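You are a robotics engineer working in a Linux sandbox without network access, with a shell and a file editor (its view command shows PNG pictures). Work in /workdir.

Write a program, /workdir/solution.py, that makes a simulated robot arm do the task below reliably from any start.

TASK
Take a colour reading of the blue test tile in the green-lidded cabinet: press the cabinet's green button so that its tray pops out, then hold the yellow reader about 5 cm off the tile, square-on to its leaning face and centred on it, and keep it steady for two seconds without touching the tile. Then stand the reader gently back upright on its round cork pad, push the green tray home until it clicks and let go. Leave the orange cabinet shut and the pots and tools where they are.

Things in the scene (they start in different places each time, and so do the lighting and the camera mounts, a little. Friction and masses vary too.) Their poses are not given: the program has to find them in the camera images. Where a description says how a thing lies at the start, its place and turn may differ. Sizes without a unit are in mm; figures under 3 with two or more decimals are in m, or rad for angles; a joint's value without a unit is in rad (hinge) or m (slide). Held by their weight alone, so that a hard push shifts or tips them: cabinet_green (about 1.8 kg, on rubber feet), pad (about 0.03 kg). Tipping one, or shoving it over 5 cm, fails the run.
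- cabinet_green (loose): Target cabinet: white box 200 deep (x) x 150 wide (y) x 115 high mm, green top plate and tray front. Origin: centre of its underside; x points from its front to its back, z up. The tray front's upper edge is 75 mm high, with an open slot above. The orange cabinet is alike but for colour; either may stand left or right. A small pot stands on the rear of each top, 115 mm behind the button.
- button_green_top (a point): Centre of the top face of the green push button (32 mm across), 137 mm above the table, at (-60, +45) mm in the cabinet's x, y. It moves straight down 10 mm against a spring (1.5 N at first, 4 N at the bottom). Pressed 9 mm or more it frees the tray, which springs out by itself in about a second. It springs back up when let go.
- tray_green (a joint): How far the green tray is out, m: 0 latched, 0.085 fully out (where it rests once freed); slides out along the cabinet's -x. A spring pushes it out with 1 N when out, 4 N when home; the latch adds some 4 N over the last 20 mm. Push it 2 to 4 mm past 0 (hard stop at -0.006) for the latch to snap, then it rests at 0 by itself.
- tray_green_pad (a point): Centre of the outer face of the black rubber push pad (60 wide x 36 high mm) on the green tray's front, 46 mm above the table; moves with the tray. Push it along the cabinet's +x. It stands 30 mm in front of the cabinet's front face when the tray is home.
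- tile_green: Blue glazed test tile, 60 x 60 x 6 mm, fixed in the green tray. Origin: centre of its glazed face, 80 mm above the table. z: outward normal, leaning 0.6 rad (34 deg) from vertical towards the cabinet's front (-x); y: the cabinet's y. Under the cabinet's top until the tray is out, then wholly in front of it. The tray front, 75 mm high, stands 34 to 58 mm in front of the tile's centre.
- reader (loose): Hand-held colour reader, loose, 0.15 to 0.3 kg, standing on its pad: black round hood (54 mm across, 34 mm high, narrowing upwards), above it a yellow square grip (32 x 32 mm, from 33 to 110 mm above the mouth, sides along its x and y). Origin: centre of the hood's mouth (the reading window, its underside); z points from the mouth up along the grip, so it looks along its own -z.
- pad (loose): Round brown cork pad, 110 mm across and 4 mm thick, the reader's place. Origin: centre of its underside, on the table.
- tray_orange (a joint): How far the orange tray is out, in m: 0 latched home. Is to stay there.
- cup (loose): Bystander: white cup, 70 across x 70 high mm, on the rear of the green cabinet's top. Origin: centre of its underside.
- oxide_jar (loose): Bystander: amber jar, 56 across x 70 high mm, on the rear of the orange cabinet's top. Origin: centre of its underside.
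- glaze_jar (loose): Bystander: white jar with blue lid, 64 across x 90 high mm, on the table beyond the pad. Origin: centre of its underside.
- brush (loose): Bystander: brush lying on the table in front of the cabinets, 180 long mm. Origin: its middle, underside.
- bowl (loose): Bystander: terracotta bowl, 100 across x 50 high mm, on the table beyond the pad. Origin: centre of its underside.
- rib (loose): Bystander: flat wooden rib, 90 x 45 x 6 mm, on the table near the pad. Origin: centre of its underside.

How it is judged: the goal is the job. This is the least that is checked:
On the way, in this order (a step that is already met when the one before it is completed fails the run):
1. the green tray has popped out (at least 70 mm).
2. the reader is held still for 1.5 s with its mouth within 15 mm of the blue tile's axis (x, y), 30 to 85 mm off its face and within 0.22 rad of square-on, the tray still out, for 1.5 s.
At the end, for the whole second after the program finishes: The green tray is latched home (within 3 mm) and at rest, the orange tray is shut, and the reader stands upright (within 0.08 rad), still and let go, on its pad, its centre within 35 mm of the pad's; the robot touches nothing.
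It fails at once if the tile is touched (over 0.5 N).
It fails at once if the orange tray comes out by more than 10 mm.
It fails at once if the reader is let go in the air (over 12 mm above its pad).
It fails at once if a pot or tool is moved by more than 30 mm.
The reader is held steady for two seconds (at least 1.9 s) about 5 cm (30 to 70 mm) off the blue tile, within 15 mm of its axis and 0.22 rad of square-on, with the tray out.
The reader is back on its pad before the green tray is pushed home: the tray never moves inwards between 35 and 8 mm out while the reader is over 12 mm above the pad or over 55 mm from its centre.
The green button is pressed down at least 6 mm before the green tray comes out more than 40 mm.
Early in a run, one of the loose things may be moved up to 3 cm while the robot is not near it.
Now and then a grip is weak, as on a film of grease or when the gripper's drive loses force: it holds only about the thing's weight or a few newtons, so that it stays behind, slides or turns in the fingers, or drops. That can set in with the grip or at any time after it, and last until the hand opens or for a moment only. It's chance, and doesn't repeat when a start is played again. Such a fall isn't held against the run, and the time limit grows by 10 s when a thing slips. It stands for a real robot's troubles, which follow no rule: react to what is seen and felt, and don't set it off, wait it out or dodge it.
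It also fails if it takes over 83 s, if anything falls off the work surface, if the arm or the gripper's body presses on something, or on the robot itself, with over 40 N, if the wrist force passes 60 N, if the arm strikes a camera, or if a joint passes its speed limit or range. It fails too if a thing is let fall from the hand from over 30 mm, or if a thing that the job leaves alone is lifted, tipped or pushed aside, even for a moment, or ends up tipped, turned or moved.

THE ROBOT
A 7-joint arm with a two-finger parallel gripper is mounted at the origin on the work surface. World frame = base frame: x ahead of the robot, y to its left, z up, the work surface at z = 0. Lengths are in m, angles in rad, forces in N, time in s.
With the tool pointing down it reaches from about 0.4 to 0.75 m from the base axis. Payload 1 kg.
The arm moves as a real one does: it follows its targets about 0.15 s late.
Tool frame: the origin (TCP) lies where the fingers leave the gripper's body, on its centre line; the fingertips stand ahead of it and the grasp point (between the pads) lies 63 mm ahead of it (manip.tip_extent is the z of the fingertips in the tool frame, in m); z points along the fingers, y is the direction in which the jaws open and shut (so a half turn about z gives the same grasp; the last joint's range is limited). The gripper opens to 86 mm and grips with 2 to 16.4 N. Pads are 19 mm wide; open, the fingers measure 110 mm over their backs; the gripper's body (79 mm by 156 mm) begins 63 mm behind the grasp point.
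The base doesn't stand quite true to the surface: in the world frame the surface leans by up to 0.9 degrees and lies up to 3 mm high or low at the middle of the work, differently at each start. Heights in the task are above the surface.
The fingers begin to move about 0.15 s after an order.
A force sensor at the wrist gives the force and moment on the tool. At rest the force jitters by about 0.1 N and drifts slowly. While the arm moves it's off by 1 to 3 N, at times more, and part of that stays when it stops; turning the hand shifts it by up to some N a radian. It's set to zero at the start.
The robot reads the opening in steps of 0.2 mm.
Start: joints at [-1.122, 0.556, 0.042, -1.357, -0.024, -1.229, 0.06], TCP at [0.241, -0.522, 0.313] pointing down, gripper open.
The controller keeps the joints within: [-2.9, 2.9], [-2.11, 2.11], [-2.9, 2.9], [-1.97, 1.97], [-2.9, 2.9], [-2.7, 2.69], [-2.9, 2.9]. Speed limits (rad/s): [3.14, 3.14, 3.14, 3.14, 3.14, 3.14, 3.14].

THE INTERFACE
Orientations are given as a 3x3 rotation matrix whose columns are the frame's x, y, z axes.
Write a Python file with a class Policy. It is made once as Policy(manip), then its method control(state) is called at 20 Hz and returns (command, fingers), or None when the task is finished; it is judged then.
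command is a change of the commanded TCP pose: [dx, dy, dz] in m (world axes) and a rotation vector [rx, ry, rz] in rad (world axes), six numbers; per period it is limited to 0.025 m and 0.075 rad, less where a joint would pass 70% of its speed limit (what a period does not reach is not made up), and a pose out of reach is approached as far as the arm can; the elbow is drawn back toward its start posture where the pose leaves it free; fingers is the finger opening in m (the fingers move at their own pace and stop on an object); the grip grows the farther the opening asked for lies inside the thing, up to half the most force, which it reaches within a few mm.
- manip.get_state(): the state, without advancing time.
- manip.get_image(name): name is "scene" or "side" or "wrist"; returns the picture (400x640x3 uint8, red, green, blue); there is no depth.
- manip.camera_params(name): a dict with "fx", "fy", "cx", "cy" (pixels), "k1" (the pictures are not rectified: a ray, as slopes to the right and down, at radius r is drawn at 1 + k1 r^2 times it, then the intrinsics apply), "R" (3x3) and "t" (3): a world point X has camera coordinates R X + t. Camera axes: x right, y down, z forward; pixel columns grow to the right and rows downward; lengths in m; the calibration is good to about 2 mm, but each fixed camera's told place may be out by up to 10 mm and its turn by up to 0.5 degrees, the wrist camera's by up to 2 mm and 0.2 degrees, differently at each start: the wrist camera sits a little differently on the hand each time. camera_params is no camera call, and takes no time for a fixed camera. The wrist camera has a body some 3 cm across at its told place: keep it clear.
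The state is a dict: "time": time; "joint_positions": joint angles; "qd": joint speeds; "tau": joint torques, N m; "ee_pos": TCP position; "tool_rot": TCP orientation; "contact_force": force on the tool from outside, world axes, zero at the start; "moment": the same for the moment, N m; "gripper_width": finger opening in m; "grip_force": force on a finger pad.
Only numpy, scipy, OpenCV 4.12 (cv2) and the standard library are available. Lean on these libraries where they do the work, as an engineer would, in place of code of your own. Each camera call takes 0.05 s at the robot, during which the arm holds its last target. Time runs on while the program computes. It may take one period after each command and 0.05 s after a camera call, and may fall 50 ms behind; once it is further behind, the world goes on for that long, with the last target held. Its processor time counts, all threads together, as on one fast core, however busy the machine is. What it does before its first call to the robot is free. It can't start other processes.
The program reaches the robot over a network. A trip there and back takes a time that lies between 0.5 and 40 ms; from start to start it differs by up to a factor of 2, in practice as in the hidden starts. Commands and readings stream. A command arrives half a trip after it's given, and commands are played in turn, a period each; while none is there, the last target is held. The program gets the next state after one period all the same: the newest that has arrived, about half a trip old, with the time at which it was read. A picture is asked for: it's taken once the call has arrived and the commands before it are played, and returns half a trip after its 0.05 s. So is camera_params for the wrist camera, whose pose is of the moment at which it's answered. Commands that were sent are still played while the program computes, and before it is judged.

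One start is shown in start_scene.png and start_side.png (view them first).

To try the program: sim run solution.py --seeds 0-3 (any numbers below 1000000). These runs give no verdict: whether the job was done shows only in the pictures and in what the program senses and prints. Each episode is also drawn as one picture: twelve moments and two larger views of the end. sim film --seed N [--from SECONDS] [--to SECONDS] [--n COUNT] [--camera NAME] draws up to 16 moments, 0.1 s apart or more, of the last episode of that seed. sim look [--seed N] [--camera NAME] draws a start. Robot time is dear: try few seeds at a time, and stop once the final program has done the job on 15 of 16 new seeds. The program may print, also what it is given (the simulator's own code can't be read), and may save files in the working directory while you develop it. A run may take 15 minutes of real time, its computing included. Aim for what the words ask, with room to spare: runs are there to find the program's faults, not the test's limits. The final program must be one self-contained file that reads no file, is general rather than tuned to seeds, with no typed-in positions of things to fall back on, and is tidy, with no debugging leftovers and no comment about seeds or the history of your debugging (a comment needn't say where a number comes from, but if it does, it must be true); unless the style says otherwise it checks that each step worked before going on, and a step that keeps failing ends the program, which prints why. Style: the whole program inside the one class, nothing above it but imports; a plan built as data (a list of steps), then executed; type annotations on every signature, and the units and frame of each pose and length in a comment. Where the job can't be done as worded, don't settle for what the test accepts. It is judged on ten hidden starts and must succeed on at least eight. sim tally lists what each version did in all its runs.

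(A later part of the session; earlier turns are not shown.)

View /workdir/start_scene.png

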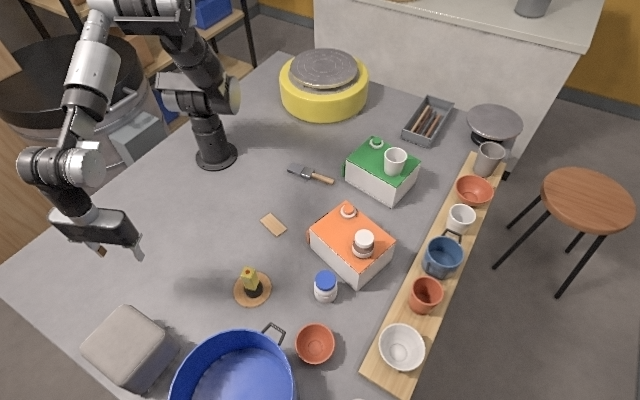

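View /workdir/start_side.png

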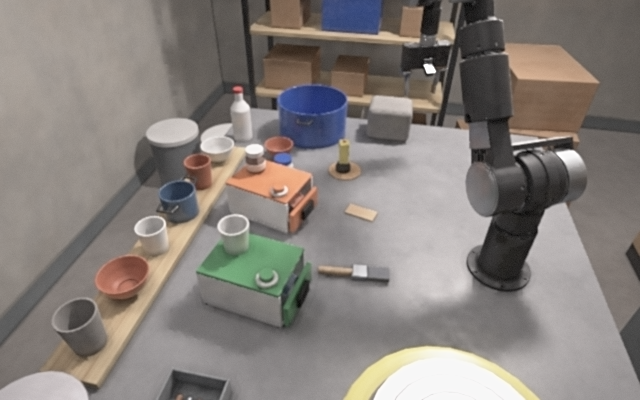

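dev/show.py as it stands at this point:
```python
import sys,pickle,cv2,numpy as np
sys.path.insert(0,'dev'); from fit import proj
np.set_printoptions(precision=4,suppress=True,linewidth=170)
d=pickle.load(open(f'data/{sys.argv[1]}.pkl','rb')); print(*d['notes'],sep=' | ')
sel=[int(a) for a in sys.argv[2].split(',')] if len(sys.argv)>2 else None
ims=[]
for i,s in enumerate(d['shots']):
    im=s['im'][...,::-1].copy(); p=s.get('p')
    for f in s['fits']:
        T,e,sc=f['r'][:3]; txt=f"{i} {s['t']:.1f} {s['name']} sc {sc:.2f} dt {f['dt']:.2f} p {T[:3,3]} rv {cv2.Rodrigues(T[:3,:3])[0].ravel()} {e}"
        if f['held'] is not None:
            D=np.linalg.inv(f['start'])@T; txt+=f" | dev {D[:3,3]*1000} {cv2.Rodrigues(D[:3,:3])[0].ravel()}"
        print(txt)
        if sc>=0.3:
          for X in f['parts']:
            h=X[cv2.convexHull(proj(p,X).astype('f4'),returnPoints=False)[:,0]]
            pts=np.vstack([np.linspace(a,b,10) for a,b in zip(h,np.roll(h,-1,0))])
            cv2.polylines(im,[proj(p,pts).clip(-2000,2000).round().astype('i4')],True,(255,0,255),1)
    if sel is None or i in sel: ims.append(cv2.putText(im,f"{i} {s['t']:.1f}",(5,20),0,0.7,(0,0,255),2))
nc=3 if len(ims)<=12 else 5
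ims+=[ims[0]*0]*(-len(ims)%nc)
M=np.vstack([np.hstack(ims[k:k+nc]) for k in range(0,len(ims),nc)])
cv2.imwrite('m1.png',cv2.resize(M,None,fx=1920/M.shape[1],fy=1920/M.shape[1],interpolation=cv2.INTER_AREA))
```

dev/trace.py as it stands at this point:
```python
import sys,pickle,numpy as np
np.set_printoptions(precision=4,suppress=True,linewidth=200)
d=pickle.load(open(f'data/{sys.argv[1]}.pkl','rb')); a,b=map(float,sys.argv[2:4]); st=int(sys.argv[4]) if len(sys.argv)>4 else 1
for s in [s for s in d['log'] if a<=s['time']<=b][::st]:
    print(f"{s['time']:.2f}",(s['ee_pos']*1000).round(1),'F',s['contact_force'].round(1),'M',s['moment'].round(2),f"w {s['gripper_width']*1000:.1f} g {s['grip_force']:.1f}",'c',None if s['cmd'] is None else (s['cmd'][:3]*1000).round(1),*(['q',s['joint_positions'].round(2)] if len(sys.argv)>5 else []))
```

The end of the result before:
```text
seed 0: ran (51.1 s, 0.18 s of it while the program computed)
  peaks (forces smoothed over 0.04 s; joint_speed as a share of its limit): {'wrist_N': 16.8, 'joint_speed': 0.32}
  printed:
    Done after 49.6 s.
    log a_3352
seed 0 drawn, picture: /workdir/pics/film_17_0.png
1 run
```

```bash
cd /workdir; python3 dev/show.py a_3352
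```

View /workdir/m1.png

View /workdir/pics/film_17_0.png

```text
0.0 == survey | 0.0 == open tray | 9.1 == pick reader | 17.3 == read tile | 26.2 == return reader | 36.6 == close tray
1 0.0 side sc 0.77 dt 0.03 p [0.5855 0.3121 0.0084] rv [ 0.002   0.0004 -0.1717] [-0.0002]
1 0.0 side sc 0.77 dt 0.04 p [0.5855 0.3121 0.0084] rv [ 0.002   0.0003 -0.1712] [-0.0002]
2 4.3 wrist sc 1.00 dt 0.02 p [0.5882 0.3062 0.0056] rv [ 0.0022  0.0008 -0.1597] [0.0002]
2 4.3 wrist sc 0.91 dt 0.01 p [0.5788 0.3077 0.0055] rv [ 0.0021 -0.0005 -0.1605] [0.]
3 9.1 wrist sc 0.33 dt 0.02 p [0.5819 0.3067 0.0054] rv [ 0.0022  0.0011 -0.1622] [0.0001]
3 9.1 wrist sc 0.90 dt 0.01 p [0.5881 0.3059 0.0056] rv [ 0.0029  0.0012 -0.1588] [0.0009]
6 11.9 wrist sc 0.94 dt 0.02 p [ 0.3984 -0.2721  0.0015] rv [-0.0016 -0.0055  0.239 ] []
6 11.9 wrist sc 0.94 dt 0.01 p [ 0.3984 -0.2721  0.0015] rv [-0.0016 -0.0054  0.24  ] []
6 11.9 wrist sc 0.67 dt 0.01 p [ 0.4095 -0.2619  0.0019] rv [0.0003 0.0001 0.    ] []
8 16.3 wrist sc 0.65 dt 0.02 p [ 0.3977 -0.265   0.0064] rv [ 0.0823  0.0767 -1.33  ] [] | dev [-7.0327  1.0421  4.966 ] [0.0108 0.1054 0.0002]
9 17.3 wrist sc 0.67 dt 0.02 p [ 0.3974 -0.2657  0.0273] rv [ 0.0693  0.0703 -1.3303] [] | dev [-6.9896  0.7035  4.6569] [0.0047 0.096  0.    ]
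10 22.4 wrist sc 0.17 dt 0.01 p [0.3741 0.3431 0.1805] rv [-0.0261 -0.3178 -0.1584] [] | dev [ 3.2324  3.102  19.1364] [-0.007   0.2788  0.0024]
13 23.6 wrist sc 0.11 dt 0.01 p [0.431  0.3343 0.1678] rv [-0.0233 -0.2096 -0.1566] [] | dev [45.1623  3.533  20.8538] [-0.0071  0.3897  0.0026]
14 24.3 wrist sc 0.11 dt 0.01 p [0.4309 0.3341 0.1668] rv [-0.0217 -0.1931 -0.1569] [] | dev [44.5325  3.3268 20.2916] [-0.007   0.4064  0.0026]
15 24.8 wrist sc 0.10 dt 0.02 p [0.4325 0.3342 0.1689] rv [-0.0243 -0.2271 -0.1565] [] | dev [46.9605  3.5741 21.2751] [-0.0073  0.3726  0.0029]
16 25.3 wrist sc 0.12 dt 0.02 p [0.4283 0.3345 0.1665] rv [-0.0204 -0.1722 -0.1574] [] | dev [42.2765  3.4276 21.5251] [-0.0072  0.4271  0.0022]
17 25.8 wrist sc 0.13 dt 0.02 p [0.4281 0.3345 0.1667] rv [-0.0204 -0.1707 -0.1574] [] | dev [42.2736  3.4241 21.7752] [-0.0071  0.4285  0.0021]
18 26.2 wrist sc 0.13 dt 0.02 p [0.4294 0.3343 0.1666] rv [-0.021  -0.1835 -0.1574] [] | dev [43.3179  3.4854 21.0219] [-0.0068  0.4157  0.002 ]
19 31.3 wrist sc 0.65 dt 0.02 p [ 0.4057 -0.2584  0.0376] rv [ 0.0297  0.0776 -0.5684] [] | dev [-5.9793  0.8236  4.8171] [ 0.0068  0.0838 -0.0001]
20 33.3 wrist sc 0.57 dt 0.01 p [ 0.408  -0.2601  0.0068] rv [ 0.0099  0.0118 -0.568 ] [] | dev [-1.5192  0.8104  5.085 ] [0.006  0.0114 0.0002]
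21 36.6 wrist sc 1.00 dt 0.01 p [ 0.409  -0.261   0.0032] rv [ 0.0041  0.0022 -0.527 ] []
21 36.6 wrist sc 1.00 dt 0.01 p [ 0.409  -0.261   0.0032] rv [ 0.0047 -0.0015  1.0417] []
21 36.6 wrist sc 0.63 dt 0.01 p [ 0.4091 -0.2619  0.0024] rv [ 0.0001 -0.0003 -0.    ] []
22 39.8 wrist sc 0.51 dt 0.02 p [0.5978 0.3044 0.0057] rv [ 0.003   0.0007 -0.1614] [-0.0001]
22 39.8 wrist sc 0.91 dt 0.01 p [0.5881 0.3062 0.0054] rv [ 0.0035  0.0019 -0.1589] [0.001]
25 49.6 wrist sc 0.99 dt 0.02 p [0.5879 0.3063 0.0058] rv [ 0.0036  0.0023 -0.1614] [0.0002]
25 49.6 wrist sc 0.91 dt 0.01 p [0.5786 0.3077 0.0057] rv [ 0.0034  0.001  -0.1619] [0.]
```

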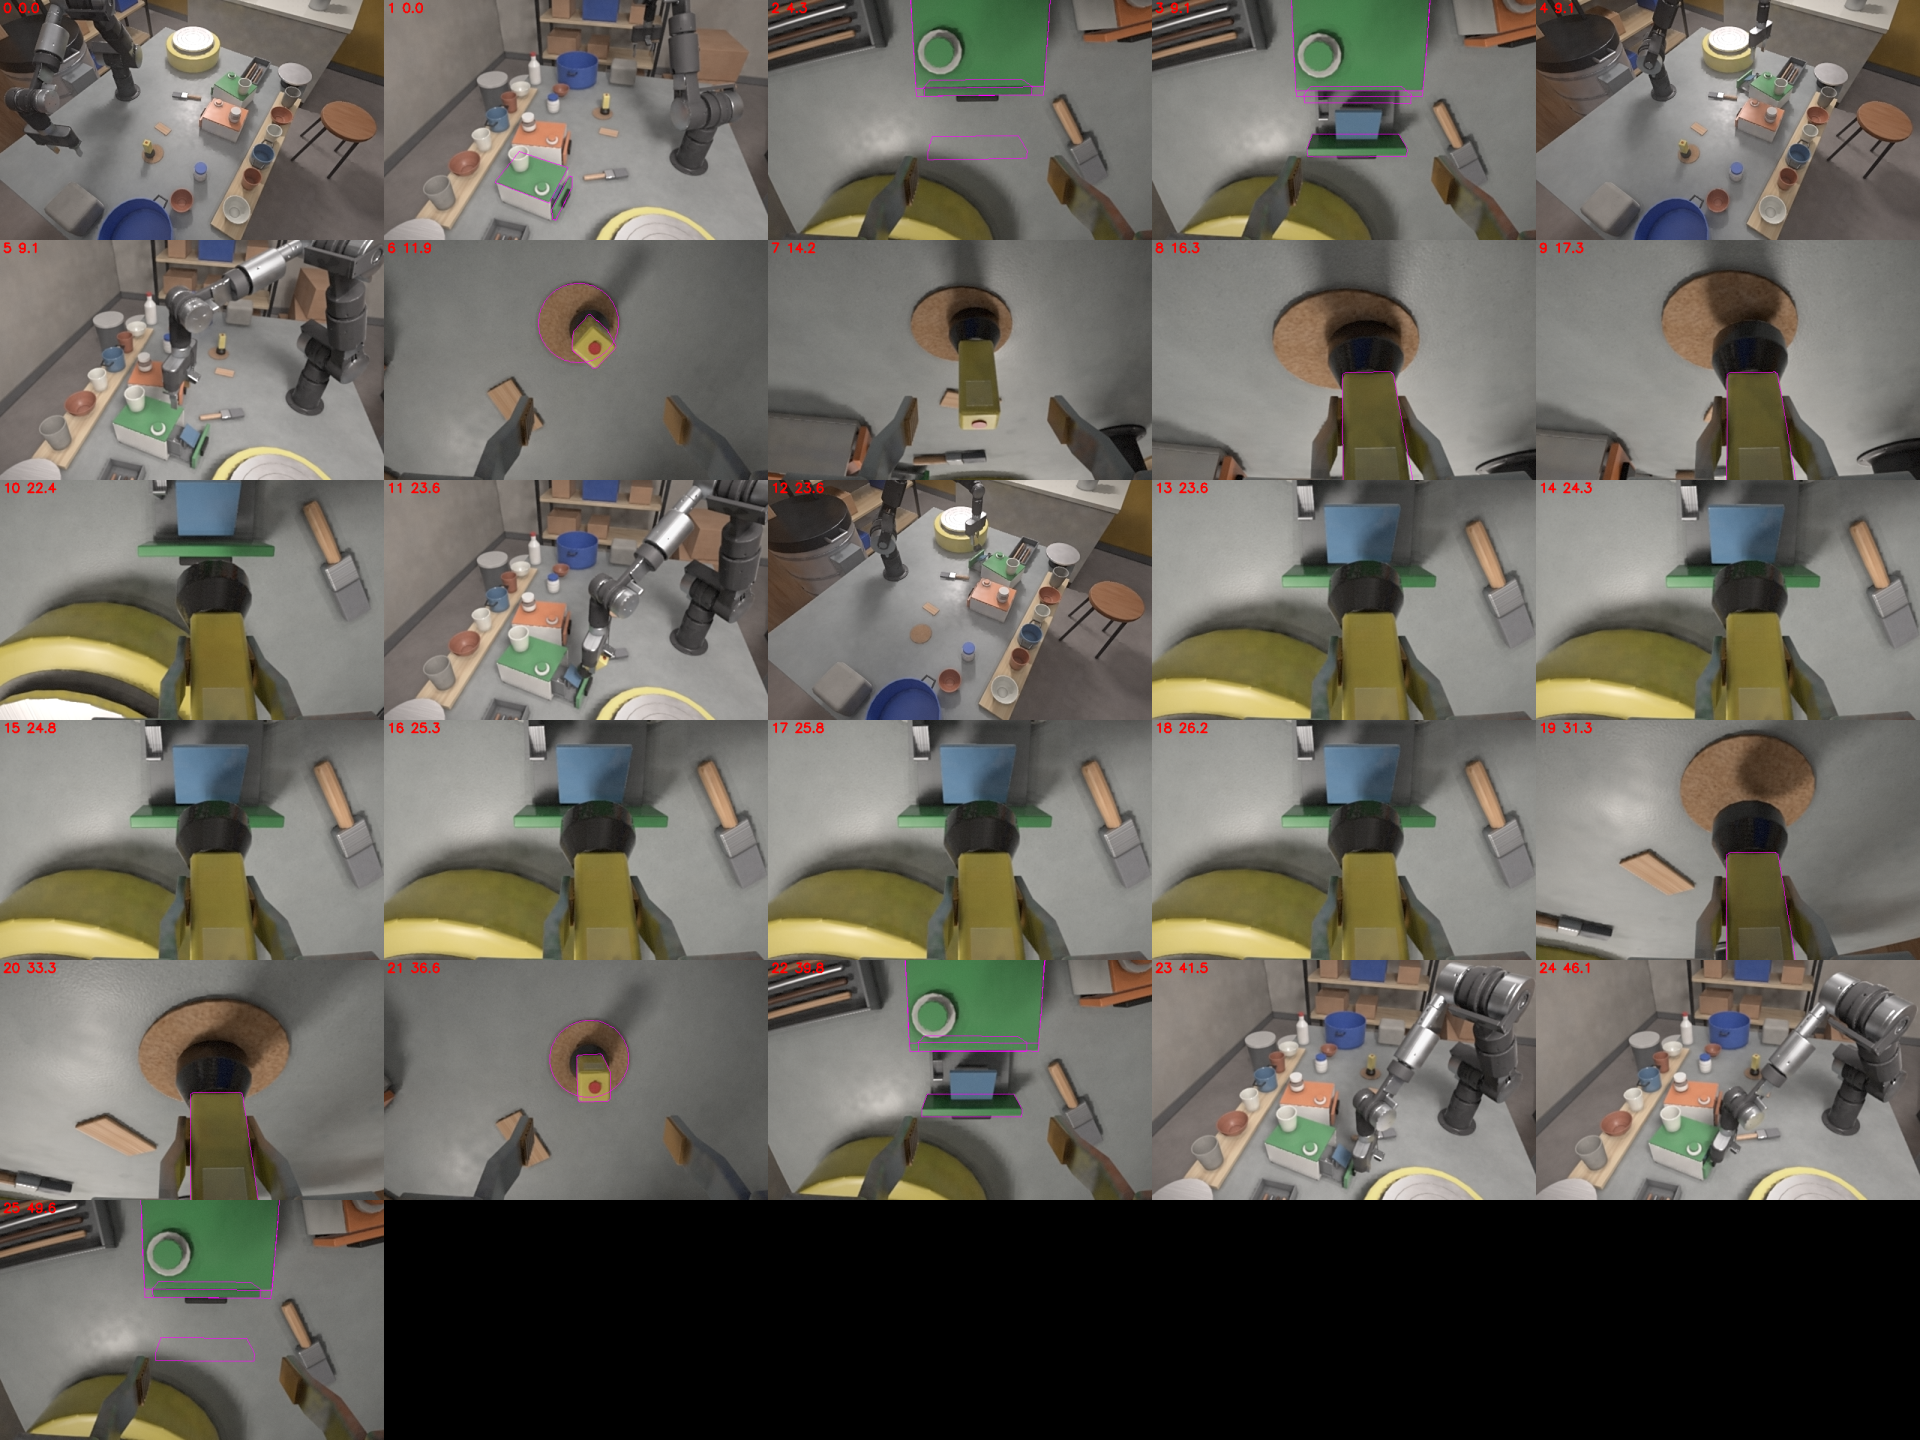

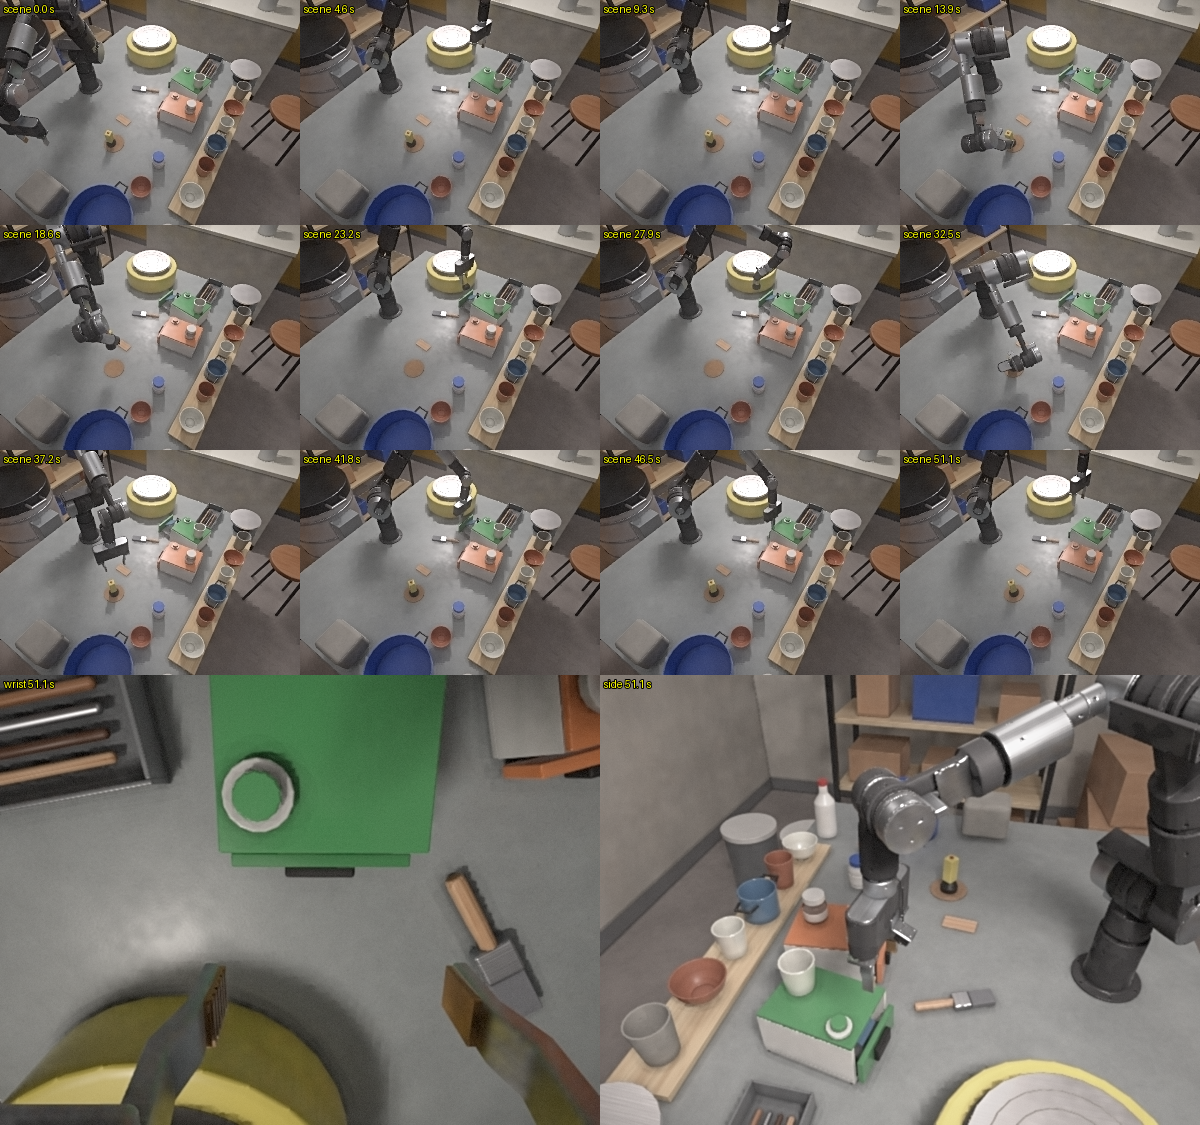

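```bash
cd /workdir; python3 dev/trace.py a_3352 5.9 8.0; echo; python3 dev/trace.py a_3352 15.3 17.5 2; echo; python3 dev/trace.py a_3352 32 34.2; echo;  python3 dev/trace.py a_3352 41.5 47 2
```

```bash
cd /workdir; python3 -c "
import pickle,cv2,numpy as np
d=pickle.load(open('data/a_3352.pkl','rb')); S=d['shots']
z=lambda i,sl,f: cv2.resize(S[i]['im'][sl][...,::-1],(640,640),interpolation=cv2.INTER_CUBIC)
cv2.imwrite('m2.png',np.vstack([np.hstack([z(9,np.s_[110:400,220:510],2),z(13,np.s_[110:400,220:510],2),z(20,np.s_[110:400,220:510],2)]),np.hstack([z(11,np.s_[190:370,260:440],2),z(23,np.s_[200:380,260:440],2),z(24,np.s_[200:380,230:410],2)])]))"
```

View /workdir/m2.png

```text
5.90 [537.  360.2 225.6] F [-3.1 -1.2  0.1] M [-0.02  0.11  0.03] w 0.5 g 0.0 c [-0.1  0.  -1. ]
5.95 [537.  360.4 224.8] F [-2.7 -1.  -0. ] M [-0.02  0.1   0.02] w 0.5 g 0.0 c [-0.1  0.  -1. ]
6.00 [537.1 360.6 223.9] F [-2.7 -0.6  0.1] M [-0.01  0.1   0.03] w 0.5 g 0.0 c [-0.1  0.  -1. ]
6.05 [537.2 360.8 223. ] F [-3.  -0.7  0.1] M [-0.01  0.1   0.03] w 0.5 g 0.0 c [-0.1  0.  -1. ]
6.10 [536.8 360.7 221.9] F [-3.  -0.4 -0. ] M [-0.02  0.11  0.03] w 0.5 g 0.0 c [-0.1  0.  -1. ]
6.15 [536.5 360.6 220.5] F [-3.1 -0.7 -0. ] M [-0.02  0.1   0.02] w 0.5 g 0.0 c [-0.1  0.  -1. ]
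6.20 [536.2 360.6 219.3] F [-3.  -0.9  0. ] M [-0.01  0.09  0.02] w 0.5 g 0.0 c [-0.1  0.  -1. ]
6.25 [536.2 360.6 218.5] F [-3.5 -1.1  1.8] M [-0.03  0.17  0.03] w 0.5 g 1.0 c [-0.1  0.  -1. ]
6.30 [536.2 360.6 218.1] F [-3.8 -1.2  2.2] M [-0.05  0.21  0.03] w 0.5 g 1.1 c [-0.1  0.  -1. ]
6.35 [536.1 360.6 217.2] F [-3.6 -1.1  2.7] M [-0.06  0.19  0.02] w 0.5 g 1.2 c [-0.1  0.  -1. ]
6.40 [536.1 360.6 216. ] F [-3.4 -1.1  2.5] M [-0.04  0.18  0.03] w 0.5 g 1.4 c [-0.1  0.  -1. ]
6.45 [536.1 360.6 215. ] F [-3.4 -0.9  2.9] M [-0.02  0.16  0.03] w 0.5 g 1.5 c [-0.1  0.  -1. ]
6.50 [536.1 360.6 213.9] F [-3.5 -1.1  2.7] M [-0.04  0.12  0.03] w 0.5 g 1.3 c [-0.1  0.  -1. ]
6.55 [536.1 360.6 212.7] F [-3.2 -1.2  1.8] M [-0.03  0.05  0.02] w 0.5 g 0.9 c [-0.1  0.  -1. ]
6.60 [535.9 360.5 211. ] F [-2.8 -1.   0.7] M [ 0.03 -0.01  0.02] w 0.5 g 0.4 c [-0.1  0.  -1. ]
6.65 [535.9 360.6 210.2] F [-2.6 -0.8  3.1] M [0.02 0.04 0.01] w 0.5 g 1.7 c [-0.1  0.  -1. ]
6.70 [535.9 360.6 209.8] F [-2.7 -0.9  3.8] M [-0.03  0.08  0.01] w 0.5 g 1.7 c [-0.1  0.  -1. ]
6.75 [535.9 360.6 209. ] F [-2.8 -1.   3.9] M [-0.04  0.05  0.01] w 0.5 g 1.9 c [-0.1  0.  -1. ]
6.80 [535.9 360.7 208.7] F [-3.9 -1.2  6.5] M [-0.11  0.29  0.02] w 0.5 g 2.9 c [-0.1  0.  -1. ]
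6.85 [535.9 360.7 208.6] F [-4.4 -1.6 10. ] M [-0.15  0.39  0.02] w 0.5 g 5.0 c [0. 0. 0.]
6.90 [535.8 360.7 208.5] F [-5.3 -1.8 12.3] M [-0.15  0.6   0.02] w 0.5 g 6.0 c [0. 0. 0.]
6.95 [535.8 360.8 208.5] F [-6.  -1.9 14.4] M [-0.24  0.64  0.01] w 0.5 g 7.2 c [0. 0. 0.]
7.00 [535.8 360.8 208.4] F [-6.2 -2.  15. ] M [-0.26  0.71  0.02] w 0.5 g 7.5 c [0. 0. 0.]
7.05 [535.8 360.8 208.4] F [-6.3 -2.2 15.7] M [-0.27  0.73  0.01] w 0.5 g 7.9 c [0. 0. 0.]
7.10 [535.8 360.8 208.4] F [-6.4 -2.  16. ] M [-0.27  0.73  0.01] w 0.5 g 8.0 c [0. 0. 0.]
7.15 [535.7 360.8 208.4] F [-6.4 -2.1 16.2] M [-0.25  0.72  0.01] w 0.5 g 8.2 c [0.  0.  0.3]
7.20 [535.7 360.8 208.4] F [-6.3 -1.9 16.4] M [-0.25  0.72  0.01] w 0.5 g 8.3 c [0.  0.  1.2]
7.25 [535.7 360.8 208.4] F [-6.2 -1.9 16.4] M [-0.23  0.68  0.01] w 0.5 g 8.3 c [0.  0.  2.9]
7.30 [535.7 360.7 208.4] F [-5.8 -1.8 16.3] M [-0.21  0.63  0.01] w 0.5 g 8.2 c [0.  0.  5.1]
7.35 [535.7 360.7 208.4] F [-5.5 -1.7 16.2] M [-0.2   0.59  0.01] w 0.5 g 8.1 c [0.  0.  6.8]
7.40 [535.6 360.7 208.4] F [-4.3 -1.3 14.5] M [-0.08  0.32  0.  ] w 0.5 g 7.3 c [0.  0.  7.5]
7.45 [535.7 360.7 208.6] F [-2.1 -0.5 10. ] M [ 0.05 -0.1   0.  ] w 0.5 g 5.1 c [0.  0.  6.8]
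7.50 [535.7 360.6 209. ] F [0.9 1.  2.6] M [ 0.3  -0.58  0.  ] w 0.5 g 1.8 c [0.  0.  5.1]
7.55 [534.3 359.8 211.7] F [-0.2  0.8  1.1] M [ 0.28 -0.36  0.01] w 0.5 g 1.4 c [0.  0.  2.9]
7.60 [532.9 359.1 217.6] F [-2.3 -0.5  0.2] M [ 0.04 -0.1   0.01] w 0.5 g 0.6 c [0.  0.  1.2]
7.65 [532.3 359.  224.3] F [-4.2 -1.2 -0.2] M [-0.01  0.14  0.03] w 0.5 g 0.0 c [0.  0.  0.3]
7.70 [533.1 359.2 230.3] F [-3.2 -0.3 -0.3] M [-0.    0.09  0.03] w 0.5 g 0.0 c [0. 0. 0.]
7.75 [534.1 359.2 235.2] F [-3.3 -0.8  0.7] M [-0.03  0.1   0.02] w 0.5 g 0.0 c [0. 0. 0.]
7.80 [534.6 359.3 238.2] F [-2.8 -0.6  0.5] M [-0.02  0.09  0.03] w 0.5 g 0.0 c [0. 0. 0.]
7.85 [534.4 359.8 239.6] F [-2.8 -0.9  0.3] M [-0.02  0.09  0.03] w 0.5 g 0.0 c [0. 0. 0.]
7.90 [534.  360.3 240.2] F [-3.1 -0.6  0.1] M [-0.02  0.1   0.02] w 0.5 g 0.0 c [0. 0. 0.]
7.95 [533.8 360.8 240.6] F [-3.2 -0.7 -0.1] M [-0.02  0.11  0.03] w 0.5 g 0.0 c [-0.1 -0.1  0.2]
8.00 [533.8 361.3 241. ] F [-3.3 -0.9 -0.1] M [-0.03  0.1   0.03] w 0.5 g 0.0 c [-0.7 -0.3  0.9]

15.32 [ 405.9 -310.7  121.9] F [ 0.4 -0.1  1. ] M [-0.3  -0.1  -0.02] w 85.5 g 0.0 c [-0.   0.1 -0.1]
15.42 [ 405.8 -307.9  118. ] F [ 0.3 -0.4  1.6] M [-0.31 -0.1  -0.01] w 85.5 g 0.0 c [0. 0. 0.]
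15.52 [ 406.5 -306.4  116.6] F [ 0.1 -0.7  1.5] M [-0.33 -0.09 -0.  ] w 85.5 g 0.0 c [0. 0. 0.]
15.62 [ 407.7 -304.6  116. ] F [ 1.3 -0.4  1.8] M [-0.31 -0.12 -0.03] w 85.5 g 0.0 c [0. 0. 0.]
15.72 [ 407.5 -304.3  115.5] F [ 1.2 -0.1  1.7] M [-0.3  -0.13 -0.02] w 85.5 g 0.0 c [0. 0. 0.]
15.82 [ 406.5 -305.3  115. ] F [ 0.6 -0.4  1.5] M [-0.31 -0.11 -0.01] w 83.5 g 0.0 c [0. 0. 0.]
15.92 [ 406.1 -305.6  114.6] F [ 0.6 -0.2  1.4] M [-0.31 -0.1  -0.01] w 68.6 g 0.0 c [0. 0. 0.]
16.02 [ 405.8 -305.7  114.3] F [ 0.5 -0.2  1.5] M [-0.3  -0.11 -0.01] w 50.9 g 0.0 c [0. 0. 0.]
16.12 [ 405.6 -305.8  113.9] F [ 0.6 -0.6  2.7] M [-0.21 -0.38 -0.18] w 32.8 g 1.7 c [0. 0. 0.]
16.22 [ 405.7 -305.9  113.9] F [ 1.  -0.5  2.8] M [-0.21 -0.16 -0.05] w 31.9 g 8.2 c [0. 0. 0.]
16.32 [ 405.7 -305.9  113.9] F [1.  0.1 2. ] M [-0.23 -0.18 -0.06] w 31.9 g 8.2 c [0.  0.  0.1]
16.51 [ 405.2 -306.3  114.1] F [ 0.7 -0.2 -0.9] M [-0.55 -0.15 -0.01] w 31.9 g 8.2 c [0.  0.  0.9]
16.61 [ 405.4 -306.5  114.8] F [ 0.7 -0.2 -1. ] M [-0.53 -0.15 -0.01] w 31.9 g 8.2 c [0.  0.  2.4]
16.71 [ 406.  -306.6  116.4] F [ 0.7  0.1 -1.3] M [-0.57 -0.18 -0.01] w 31.9 g 8.2 c [0.  0.  3.3]
16.81 [ 405.7 -306.4  120.8] F [ 0.6 -0.  -0.8] M [-0.53 -0.14 -0.01] w 31.9 g 8.2 c [0.  0.  2.4]
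16.91 [ 405.6 -306.3  126.7] F [ 1.1 -0.6 -0.9] M [-0.54 -0.16 -0.01] w 31.9 g 8.2 c [0.  0.  0.9]
17.01 [ 405.5 -306.1  131.8] F [ 0.8 -0.8 -0.4] M [-0.53 -0.15 -0.01] w 31.9 g 8.2 c [0.  0.  0.1]
17.11 [ 405.4 -306.   134.4] F [ 0.6 -0.1 -0. ] M [-0.52 -0.15 -0.01] w 31.9 g 8.2 c [0. 0. 0.]
17.21 [ 405.5 -306.1  135.1] F [ 0.7 -0.3 -0.9] M [-0.52 -0.15 -0.01] w 31.9 g 8.2 c [0. 0. 0.]
17.31 [ 405.5 -306.2  135.2] F [ 0.5 -0.3 -0.9] M [-0.54 -0.14 -0.02] w 31.9 g 8.2 c [0.  0.  0.2]
17.50 [ 405.7 -306.4  135.5] F [ 0.5 -0.6 -0.9] M [-0.55 -0.15 -0.02] w 31.9 g 8.2 c [0.  0.  2.3]

32.02 [ 438.  -280.6  126.7] F [-1.9  0.1 -0.6] M [-0.27 -0.44  0.03] w 31.9 g 8.2 c [-0.   0.  -0.3]
32.08 [ 437.8 -280.6  124.5] F [-1.6  0.  -0.8] M [-0.28 -0.45  0.02] w 31.9 g 8.2 c [-0.   0.  -0.1]
32.12 [ 437.8 -280.6  123. ] F [-1.8 -0.  -0.8] M [-0.29 -0.45  0.02] w 31.9 g 8.2 c [0. 0. 0.]
32.17 [ 437.8 -280.6  122.1] F [-1.9 -0.2 -0.6] M [-0.28 -0.44  0.03] w 31.9 g 8.2 c [0. 0. 0.]
32.23 [ 437.9 -280.7  121.7] F [-1.9 -0.1 -0.8] M [-0.29 -0.43  0.04] w 31.9 g 8.2 c [0. 0. 0.]
32.27 [ 437.9 -280.8  121.6] F [-1.8 -0.2 -0.8] M [-0.28 -0.44  0.03] w 31.9 g 8.2 c [0. 0. 0.]
32.33 [ 438.  -280.8  121.5] F [-1.8 -0.3 -0.7] M [-0.28 -0.43  0.03] w 31.9 g 8.2 c [0. 0. 0.]
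32.38 [ 438.  -280.8  121.3] F [-1.8 -0.2 -0.6] M [-0.27 -0.44  0.03] w 31.9 g 8.2 c [ 0.  -0.  -0.6]
32.42 [ 437.9 -280.7  121.1] F [-1.7 -0.1 -0.7] M [-0.27 -0.43  0.03] w 31.9 g 8.2 c [ 0.  -0.  -0.6]
32.48 [ 437.9 -280.7  121. ] F [-1.8 -0.  -0.5] M [-0.27 -0.43  0.03] w 31.9 g 8.2 c [ 0.  -0.  -0.6]
32.52 [ 438.  -280.7  120.9] F [-1.7 -0.1 -0.6] M [-0.28 -0.42  0.03] w 31.9 g 8.2 c [ 0.  -0.  -0.6]
32.58 [ 438.  -280.8  120.6] F [-1.7 -0.2 -0.6] M [-0.27 -0.43  0.03] w 31.9 g 8.2 c [ 0.  -0.  -0.6]
32.62 [ 438.1 -280.8  120.4] F [-1.8 -0.3 -0.7] M [-0.28 -0.43  0.02] w 31.9 g 8.2 c [ 0.  -0.  -0.6]
32.67 [ 438.2 -280.9  120.1] F [-1.7 -0.4 -0.3] M [-0.28 -0.41  0.03] w 31.9 g 8.2 c [ 0.  -0.  -0.6]
32.73 [ 438.2 -280.9  119.3] F [-1.4 -0.2 -0.2] M [-0.29 -0.44  0.03] w 31.9 g 8.2 c [ 0.  -0.  -0.6]
32.77 [ 438.1 -280.8  118.5] F [-1.7 -0.1 -0.2] M [-0.27 -0.43  0.03] w 31.9 g 8.2 c [ 0.  -0.  -0.6]
32.83 [ 438.  -280.7  117.9] F [-1.8 -0.3 -0.4] M [-0.27 -0.42  0.03] w 31.9 g 8.2 c [ 0.  -0.  -0.6]
32.88 [ 438.1 -280.7  117.3] F [-1.9 -0.4 -0.7] M [-0.28 -0.42  0.03] w 31.9 g 8.2 c [ 0.  -0.  -0.6]
32.92 [ 438.1 -280.8  116.7] F [-2.  -0.3 -0.5] M [-0.28 -0.43  0.03] w 31.9 g 8.2 c [ 0.  -0.  -0.6]
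32.98 [ 438.1 -280.8  116.1] F [-1.9 -0.2 -0.4] M [-0.27 -0.42  0.03] w 31.9 g 8.2 c [ 0.  -0.  -0.6]
33.02 [ 438.2 -280.8  115.5] F [-1.8 -0.  -0.6] M [-0.27 -0.43  0.03] w 31.9 g 8.2 c [ 0.  -0.  -0.6]
33.08 [ 438.2 -280.8  114.9] F [-1.6 -0.1 -0.4] M [-0.27 -0.43  0.03] w 31.9 g 8.2 c [ 0.  -0.  -0.6]
33.12 [ 438.2 -280.8  114.4] F [-1.8  0.2 -0.6] M [-0.27 -0.44  0.03] w 31.9 g 8.2 c [ 0.  -0.  -0.6]
33.17 [ 438.1 -280.8  114.1] F [-1.2 -0.1  1.7] M [-0.15 -0.34  0.01] w 31.9 g 8.2 c [ 0.  -0.  -0.6]
33.23 [ 438.2 -280.8  114.1] F [-1.4  0.1  2.3] M [-0.06 -0.25  0.01] w 31.9 g 8.2 c [ 0.  -0.  -0.6]
33.27 [ 438.1 -280.8  114. ] F [-1.1  0.   4.9] M [ 0.11 -0.12  0.  ] w 31.9 g 8.2 c [0. 0. 0.]
33.42 [ 438.1 -280.9  113.9] F [-1.2  0.1  9.6] M [ 0.45  0.2  -0.05] w 31.9 g 8.2 c [0. 0. 0.]
33.47 [ 438.1 -280.9  113.8] F [-1.4  0.1 10.1] M [ 0.48  0.23 -0.04] w 31.9 g 8.2 c [0. 0. 0.]
33.52 [ 438.1 -280.9  113.8] F [-1.3  0.3  9.9] M [ 0.5   0.25 -0.05] w 31.9 g 8.2 c [0. 0. 0.]
33.57 [ 438.9 -281.6  112.2] F [-0.4 -1.8  0.3] M [-0.26 -0.38  0.08] w 34.2 g 0.0 c [0. 0. 0.]
33.62 [ 438.6 -281.1  110.6] F [-0.8  0.1  0.2] M [-0.18 -0.31  0.02] w 40.7 g 0.0 c [0. 0. 0.]
33.67 [ 437.8 -280.6  110.4] F [-2.  -0.1  1.5] M [-0.16 -0.21  0.03] w 48.8 g 0.0 c [0. 0. 0.]
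33.72 [ 438.3 -280.8  110.5] F [-1.2 -0.1  1.6] M [-0.16 -0.26  0.01] w 57.6 g 0.0 c [0. 0. 0.]
33.77 [ 438.1 -280.8  110.6] F [-1.8 -0.1  1.8] M [-0.15 -0.2   0.03] w 66.6 g 0.0 c [0. 0. 0.]
33.82 [ 438.2 -280.8  110.3] F [-1.2 -0.2  1.6] M [-0.15 -0.24  0.02] w 75.6 g 0.0 c [0. 0. 0.]
33.87 [ 438.1 -280.8  110.3] F [-1.9 -0.1  1.8] M [-0.13 -0.22  0.03] w 82.1 g 0.0 c [ 0.1 -0.1  0.2]
33.92 [ 438.4 -280.9  110.4] F [-1.5 -0.5  2. ] M [-0.16 -0.24  0.03] w 84.4 g 0.0 c [ 0.6 -0.4  1. ]
33.97 [ 438.3 -280.9  110.4] F [-2.  -0.3  1.8] M [-0.16 -0.22  0.03] w 85.0 g 0.0 c [ 1.4 -0.9  2.4]
34.02 [ 438.3 -280.8  110.2] F [-1.9 -0.3  1.7] M [-0.16 -0.23  0.03] w 85.5 g 0.0 c [ 2.6 -1.6  4.4]
34.07 [ 438.4 -280.8  110.3] F [-1.5 -0.5  1.1] M [-0.18 -0.27  0.02] w 85.5 g 0.0 c [ 3.8 -2.4  6.6]
34.12 [ 437.7 -280.3  111.2] F [-2.2  0.   1.4] M [-0.15 -0.21  0.02] w 85.5 g 0.0 c [ 5.  -3.2  8.6]
34.17 [ 438.4 -280.6  113.1] F [-2.8  0.   0.6] M [-0.15 -0.22  0.03] w 85.5 g 0.0 c [ 5.7 -3.6  9.8]

41.57 [353.3 344.3 127.6] F [-3.1 -0.7  0.4] M [-0.01  0.03  0.03] w 0.5 g 0.0 c [ 0.3 -0.  -0. ]
41.67 [353.2 344.  127.2] F [-3.1 -0.6  0.1] M [-0.01  0.05  0.03] w 0.5 g 0.0 c [ 1.2 -0.2 -0. ]
41.77 [353.5 343.5 126.8] F [-3.4 -0.5  0.3] M [-0.02  0.05  0.03] w 0.5 g 0.0 c [ 2.3 -0.4 -0.1]
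41.87 [354.7 342.9 126.3] F [-3.4 -0.8  0.6] M [-0.01  0.05  0.02] w 0.5 g 0.0 c [ 2.9 -0.5 -0.1]
41.97 [357.9 341.7 125.7] F [-3.4 -1.2 -0.1] M [-0.02  0.07  0.02] w 0.5 g 0.0 c [ 2.9 -0.5 -0.1]
42.07 [362.6 339.9 125.1] F [-2.6 -0.4  0.2] M [-0.03  0.07  0.02] w 0.5 g 0.0 c [ 2.9 -0.5 -0.1]
42.17 [368.5 339.1 124.9] F [-3.  -1.2  0. ] M [-0.02  0.08  0.03] w 0.5 g 0.0 c [ 2.9 -0.5 -0.1]
42.27 [373.3 338.6 124.7] F [-5.2 -1.5  1.3] M [-0.11  0.48  0.01] w 0.5 g 0.9 c [ 2.9 -0.5 -0.1]
42.37 [379.7 337.4 124.4] F [-5.1 -1.2 -0.2] M [-0.08  0.54  0.01] w 0.5 g 1.0 c [ 2.9 -0.5 -0.1]
42.47 [385.9 336.4 124.1] F [-5.9 -1.9 -1.3] M [-0.12  0.62  0.01] w 0.5 g 1.2 c [ 2.9 -0.5 -0.1]
42.57 [391.8 335.3 123.8] F [-6.6 -1.9 -1.8] M [-0.13  0.72 -0.01] w 0.5 g 1.3 c [ 2.3 -0.4 -0.1]
42.67 [397.5 334.3 123.5] F [-5.6 -1.9 -2.6] M [-0.12  0.79 -0.02] w 0.5 g 1.4 c [ 1.2 -0.2 -0. ]
42.77 [402.3 333.6 123.3] F [-5.8 -1.7 -3.2] M [-0.13  0.84 -0.03] w 0.5 g 1.4 c [ 0.3 -0.  -0. ]
42.87 [405.7 333.2 123.6] F [-5.7 -1.5 -3.2] M [-0.16  0.85 -0.04] w 0.5 g 1.4 c [0. 0. 0.]
42.97 [407.3 333.1 123.9] F [-6.1 -1.5 -3. ] M [-0.16  0.87 -0.03] w 0.5 g 1.4 c [0. 0. 0.]
43.07 [408.  333.1 124.1] F [-6.2 -1.6 -2.9] M [-0.15  0.88 -0.03] w 0.5 g 1.4 c [0. 0. 0.]
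43.17 [408.3 333.2 124.3] F [-6.  -1.5 -3. ] M [-0.14  0.86 -0.04] w 0.5 g 1.4 c [ 0.7 -0.1  0. ]
43.27 [408.8 333.2 124.3] F [-6.3 -1.7 -3. ] M [-0.16  0.9  -0.03] w 0.5 g 1.5 c [ 0.7 -0.1  0. ]
43.37 [409.7 333.2 124.5] F [-6.4 -2.2 -2.6] M [-0.3   0.9  -0.07] w 0.5 g 1.5 c [ 0.7 -0.1  0. ]
43.47 [410.8 333.8 124.7] F [-6.5 -3.  -1.6] M [-0.41  0.89 -0.07] w 0.5 g 1.5 c [ 0.7 -0.1  0. ]
43.57 [412.3 333.8 124.8] F [-6.6 -2.6 -1.6] M [-0.35  0.91 -0.07] w 0.5 g 1.6 c [ 0.7 -0.1  0. ]
43.67 [414.1 333.4 124.9] F [-6.4 -2.5 -1.6] M [-0.27  0.91 -0.05] w 0.5 g 1.6 c [ 0.7 -0.1  0. ]
43.77 [415.8 333.  124.9] F [-6.7 -1.9 -1.7] M [-0.18  0.91 -0.03] w 0.5 g 1.6 c [ 0.7 -0.1  0. ]
43.87 [417.5 332.7 124.9] F [-6.7 -1.6 -2.3] M [-0.09  0.92 -0.02] w 0.5 g 1.6 c [ 0.7 -0.1  0. ]
43.97 [419.1 332.4 124.9] F [-6.4 -0.9 -2.4] M [-0.01  0.91 -0.  ] w 0.5 g 1.7 c [ 0.7 -0.1  0. ]
44.07 [420.6 332.1 124.9] F [-6.4 -0.9 -3.1] M [0.07 0.93 0.01] w 0.5 g 1.7 c [ 0.7 -0.1  0. ]
44.17 [421.9 331.8 125. ] F [-7.1  0.3 -2.9] M [0.2  1.08 0.02] w 0.5 g 2.2 c [ 0.7 -0.1  0. ]
44.27 [422.9 331.7 125. ] F [-7.7  0.4 -3.1] M [0.24 1.15 0.04] w 0.5 g 2.3 c [ 0.7 -0.1  0. ]
44.37 [424.6 331.3 125. ] F [-8.1  0.9 -3.7] M [0.34 1.18 0.06] w 0.5 g 2.4 c [ 0.7 -0.1  0. ]
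44.47 [426.1 331.1 125. ] F [-7.8  1.2 -3.9] M [0.38 1.21 0.06] w 0.5 g 2.5 c [ 0.7 -0.1  0. ]
44.57 [427.4 330.9 125. ] F [-8.2  1.1 -3.4] M [0.35 1.25 0.05] w 0.5 g 2.6 c [ 0.7 -0.1  0. ]
44.67 [428.7 330.7 125. ] F [-8.1  1.  -3.1] M [0.36 1.29 0.06] w 0.5 g 2.7 c [ 0.7 -0.1  0. ]
44.77 [430.  330.4 125. ] F [-8.5  1.  -3.3] M [0.36 1.31 0.06] w 0.5 g 2.8 c [ 0.7 -0.1  0. ]
44.87 [431.3 330.2 125. ] F [-8.7  0.8 -3.2] M [0.34 1.34 0.05] w 0.5 g 2.9 c [ 0.7 -0.1  0. ]
44.97 [432.6 330.  125. ] F [-8.6  0.9 -3.4] M [0.34 1.37 0.06] w 0.5 g 2.9 c [ 0.7 -0.1  0. ]
45.07 [433.9 329.8 125. ] F [-8.9  0.6 -2.8] M [0.33 1.41 0.04] w 0.5 g 3.0 c [ 0.7 -0.1  0. ]
45.17 [435.2 329.6 125. ] F [-9.4  0.5 -2.8] M [0.33 1.45 0.04] w 0.5 g 3.2 c [ 0.7 -0.1  0. ]
45.27 [436.6 329.4 125. ] F [-8.9  0.7 -3.1] M [0.27 1.37 0.03] w 0.5 g 2.9 c [ 0.7 -0.1  0. ]
45.37 [439.3 328.8 125.1] F [-6.8  0.2 -4.8] M [0.26 1.05 0.05] w 0.5 g 2.0 c [ 0.7 -0.1  0. ]
45.47 [442.1 328.1 126.1] F [-7.1  0.4 -3.3] M [0.3  1.05 0.06] w 0.5 g 2.1 c [ 0.7 -0.1  0. ]
45.57 [442.6 328.2 126. ] F [-7.7 -0.6 -1.8] M [0.09 1.08 0.01] w 0.5 g 2.1 c [ 0.7 -0.1  0. ]
45.67 [444.1 327.9 126. ] F [-7.6 -0.7 -1.8] M [0.02 1.05 0.  ] w 0.5 g 2.1 c [ 0.7 -0.1  0. ]
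45.77 [445.4 327.7 126. ] F [-7.7 -0.9 -1. ] M [-0.05  1.07 -0.02] w 0.5 g 2.1 c [ 0.7 -0.1  0. ]
45.87 [446.8 327.5 125.9] F [-7.6 -1.4 -1. ] M [-0.12  1.07 -0.03] w 0.5 g 2.2 c [0. 0. 0.]
45.97 [448.2 327.3 125.9] F [-8.1 -1.5 -0.3] M [-0.1   1.2  -0.03] w 0.5 g 2.7 c [0. 0. 0.]
46.07 [448.3 327.4 125.9] F [-8.8 -1.7  0.3] M [-0.21  1.25 -0.06] w 0.5 g 2.7 c [-0.1  0.   0. ]
46.24 [448.3 327.4 125.9] F [-9.1 -1.9  0.7] M [-0.2   1.31 -0.05] w 0.5 g 2.9 c [-0.6  0.1  0. ]
46.34 [448.3 327.4 125.9] F [-9.3 -1.7  0.5] M [-0.21  1.3  -0.05] w 0.5 g 2.9 c [-1.7  0.3  0. ]
46.44 [448.3 327.4 125.9] F [-9.1 -1.8  0.6] M [-0.2   1.29 -0.05] w 0.5 g 2.9 c [-2.5  0.5  0. ]
46.54 [448.1 327.6 125.8] F [-6.9 -3.3  0.3] M [-0.52  0.92 -0.12] w 0.5 g 1.8 c [-2.8  0.5  0. ]
46.64 [444.5 330.  124.5] F [-5.5 -2.2  1.6] M [-0.28  0.69 -0.06] w 0.5 g 1.5 c [-2.8  0.5  0. ]
46.74 [439.2 333.6 124.3] F [-3.   0.3 -0.5] M [0.07 0.14 0.02] w 0.5 g 0.0 c [-2.8  0.5  0. ]
46.84 [432.7 332.9 125.3] F [-2.9 -0.7 -0.5] M [-0.03  0.19  0.01] w 0.5 g 0.0 c [-2.7  0.5  0. ]
46.94 [425.9 333.7 125.7] F [-3.1 -0.5 -0.9] M [-0.    0.19  0.01] w 0.5 g 0.0 c [-2.2  0.4  0. ]
```

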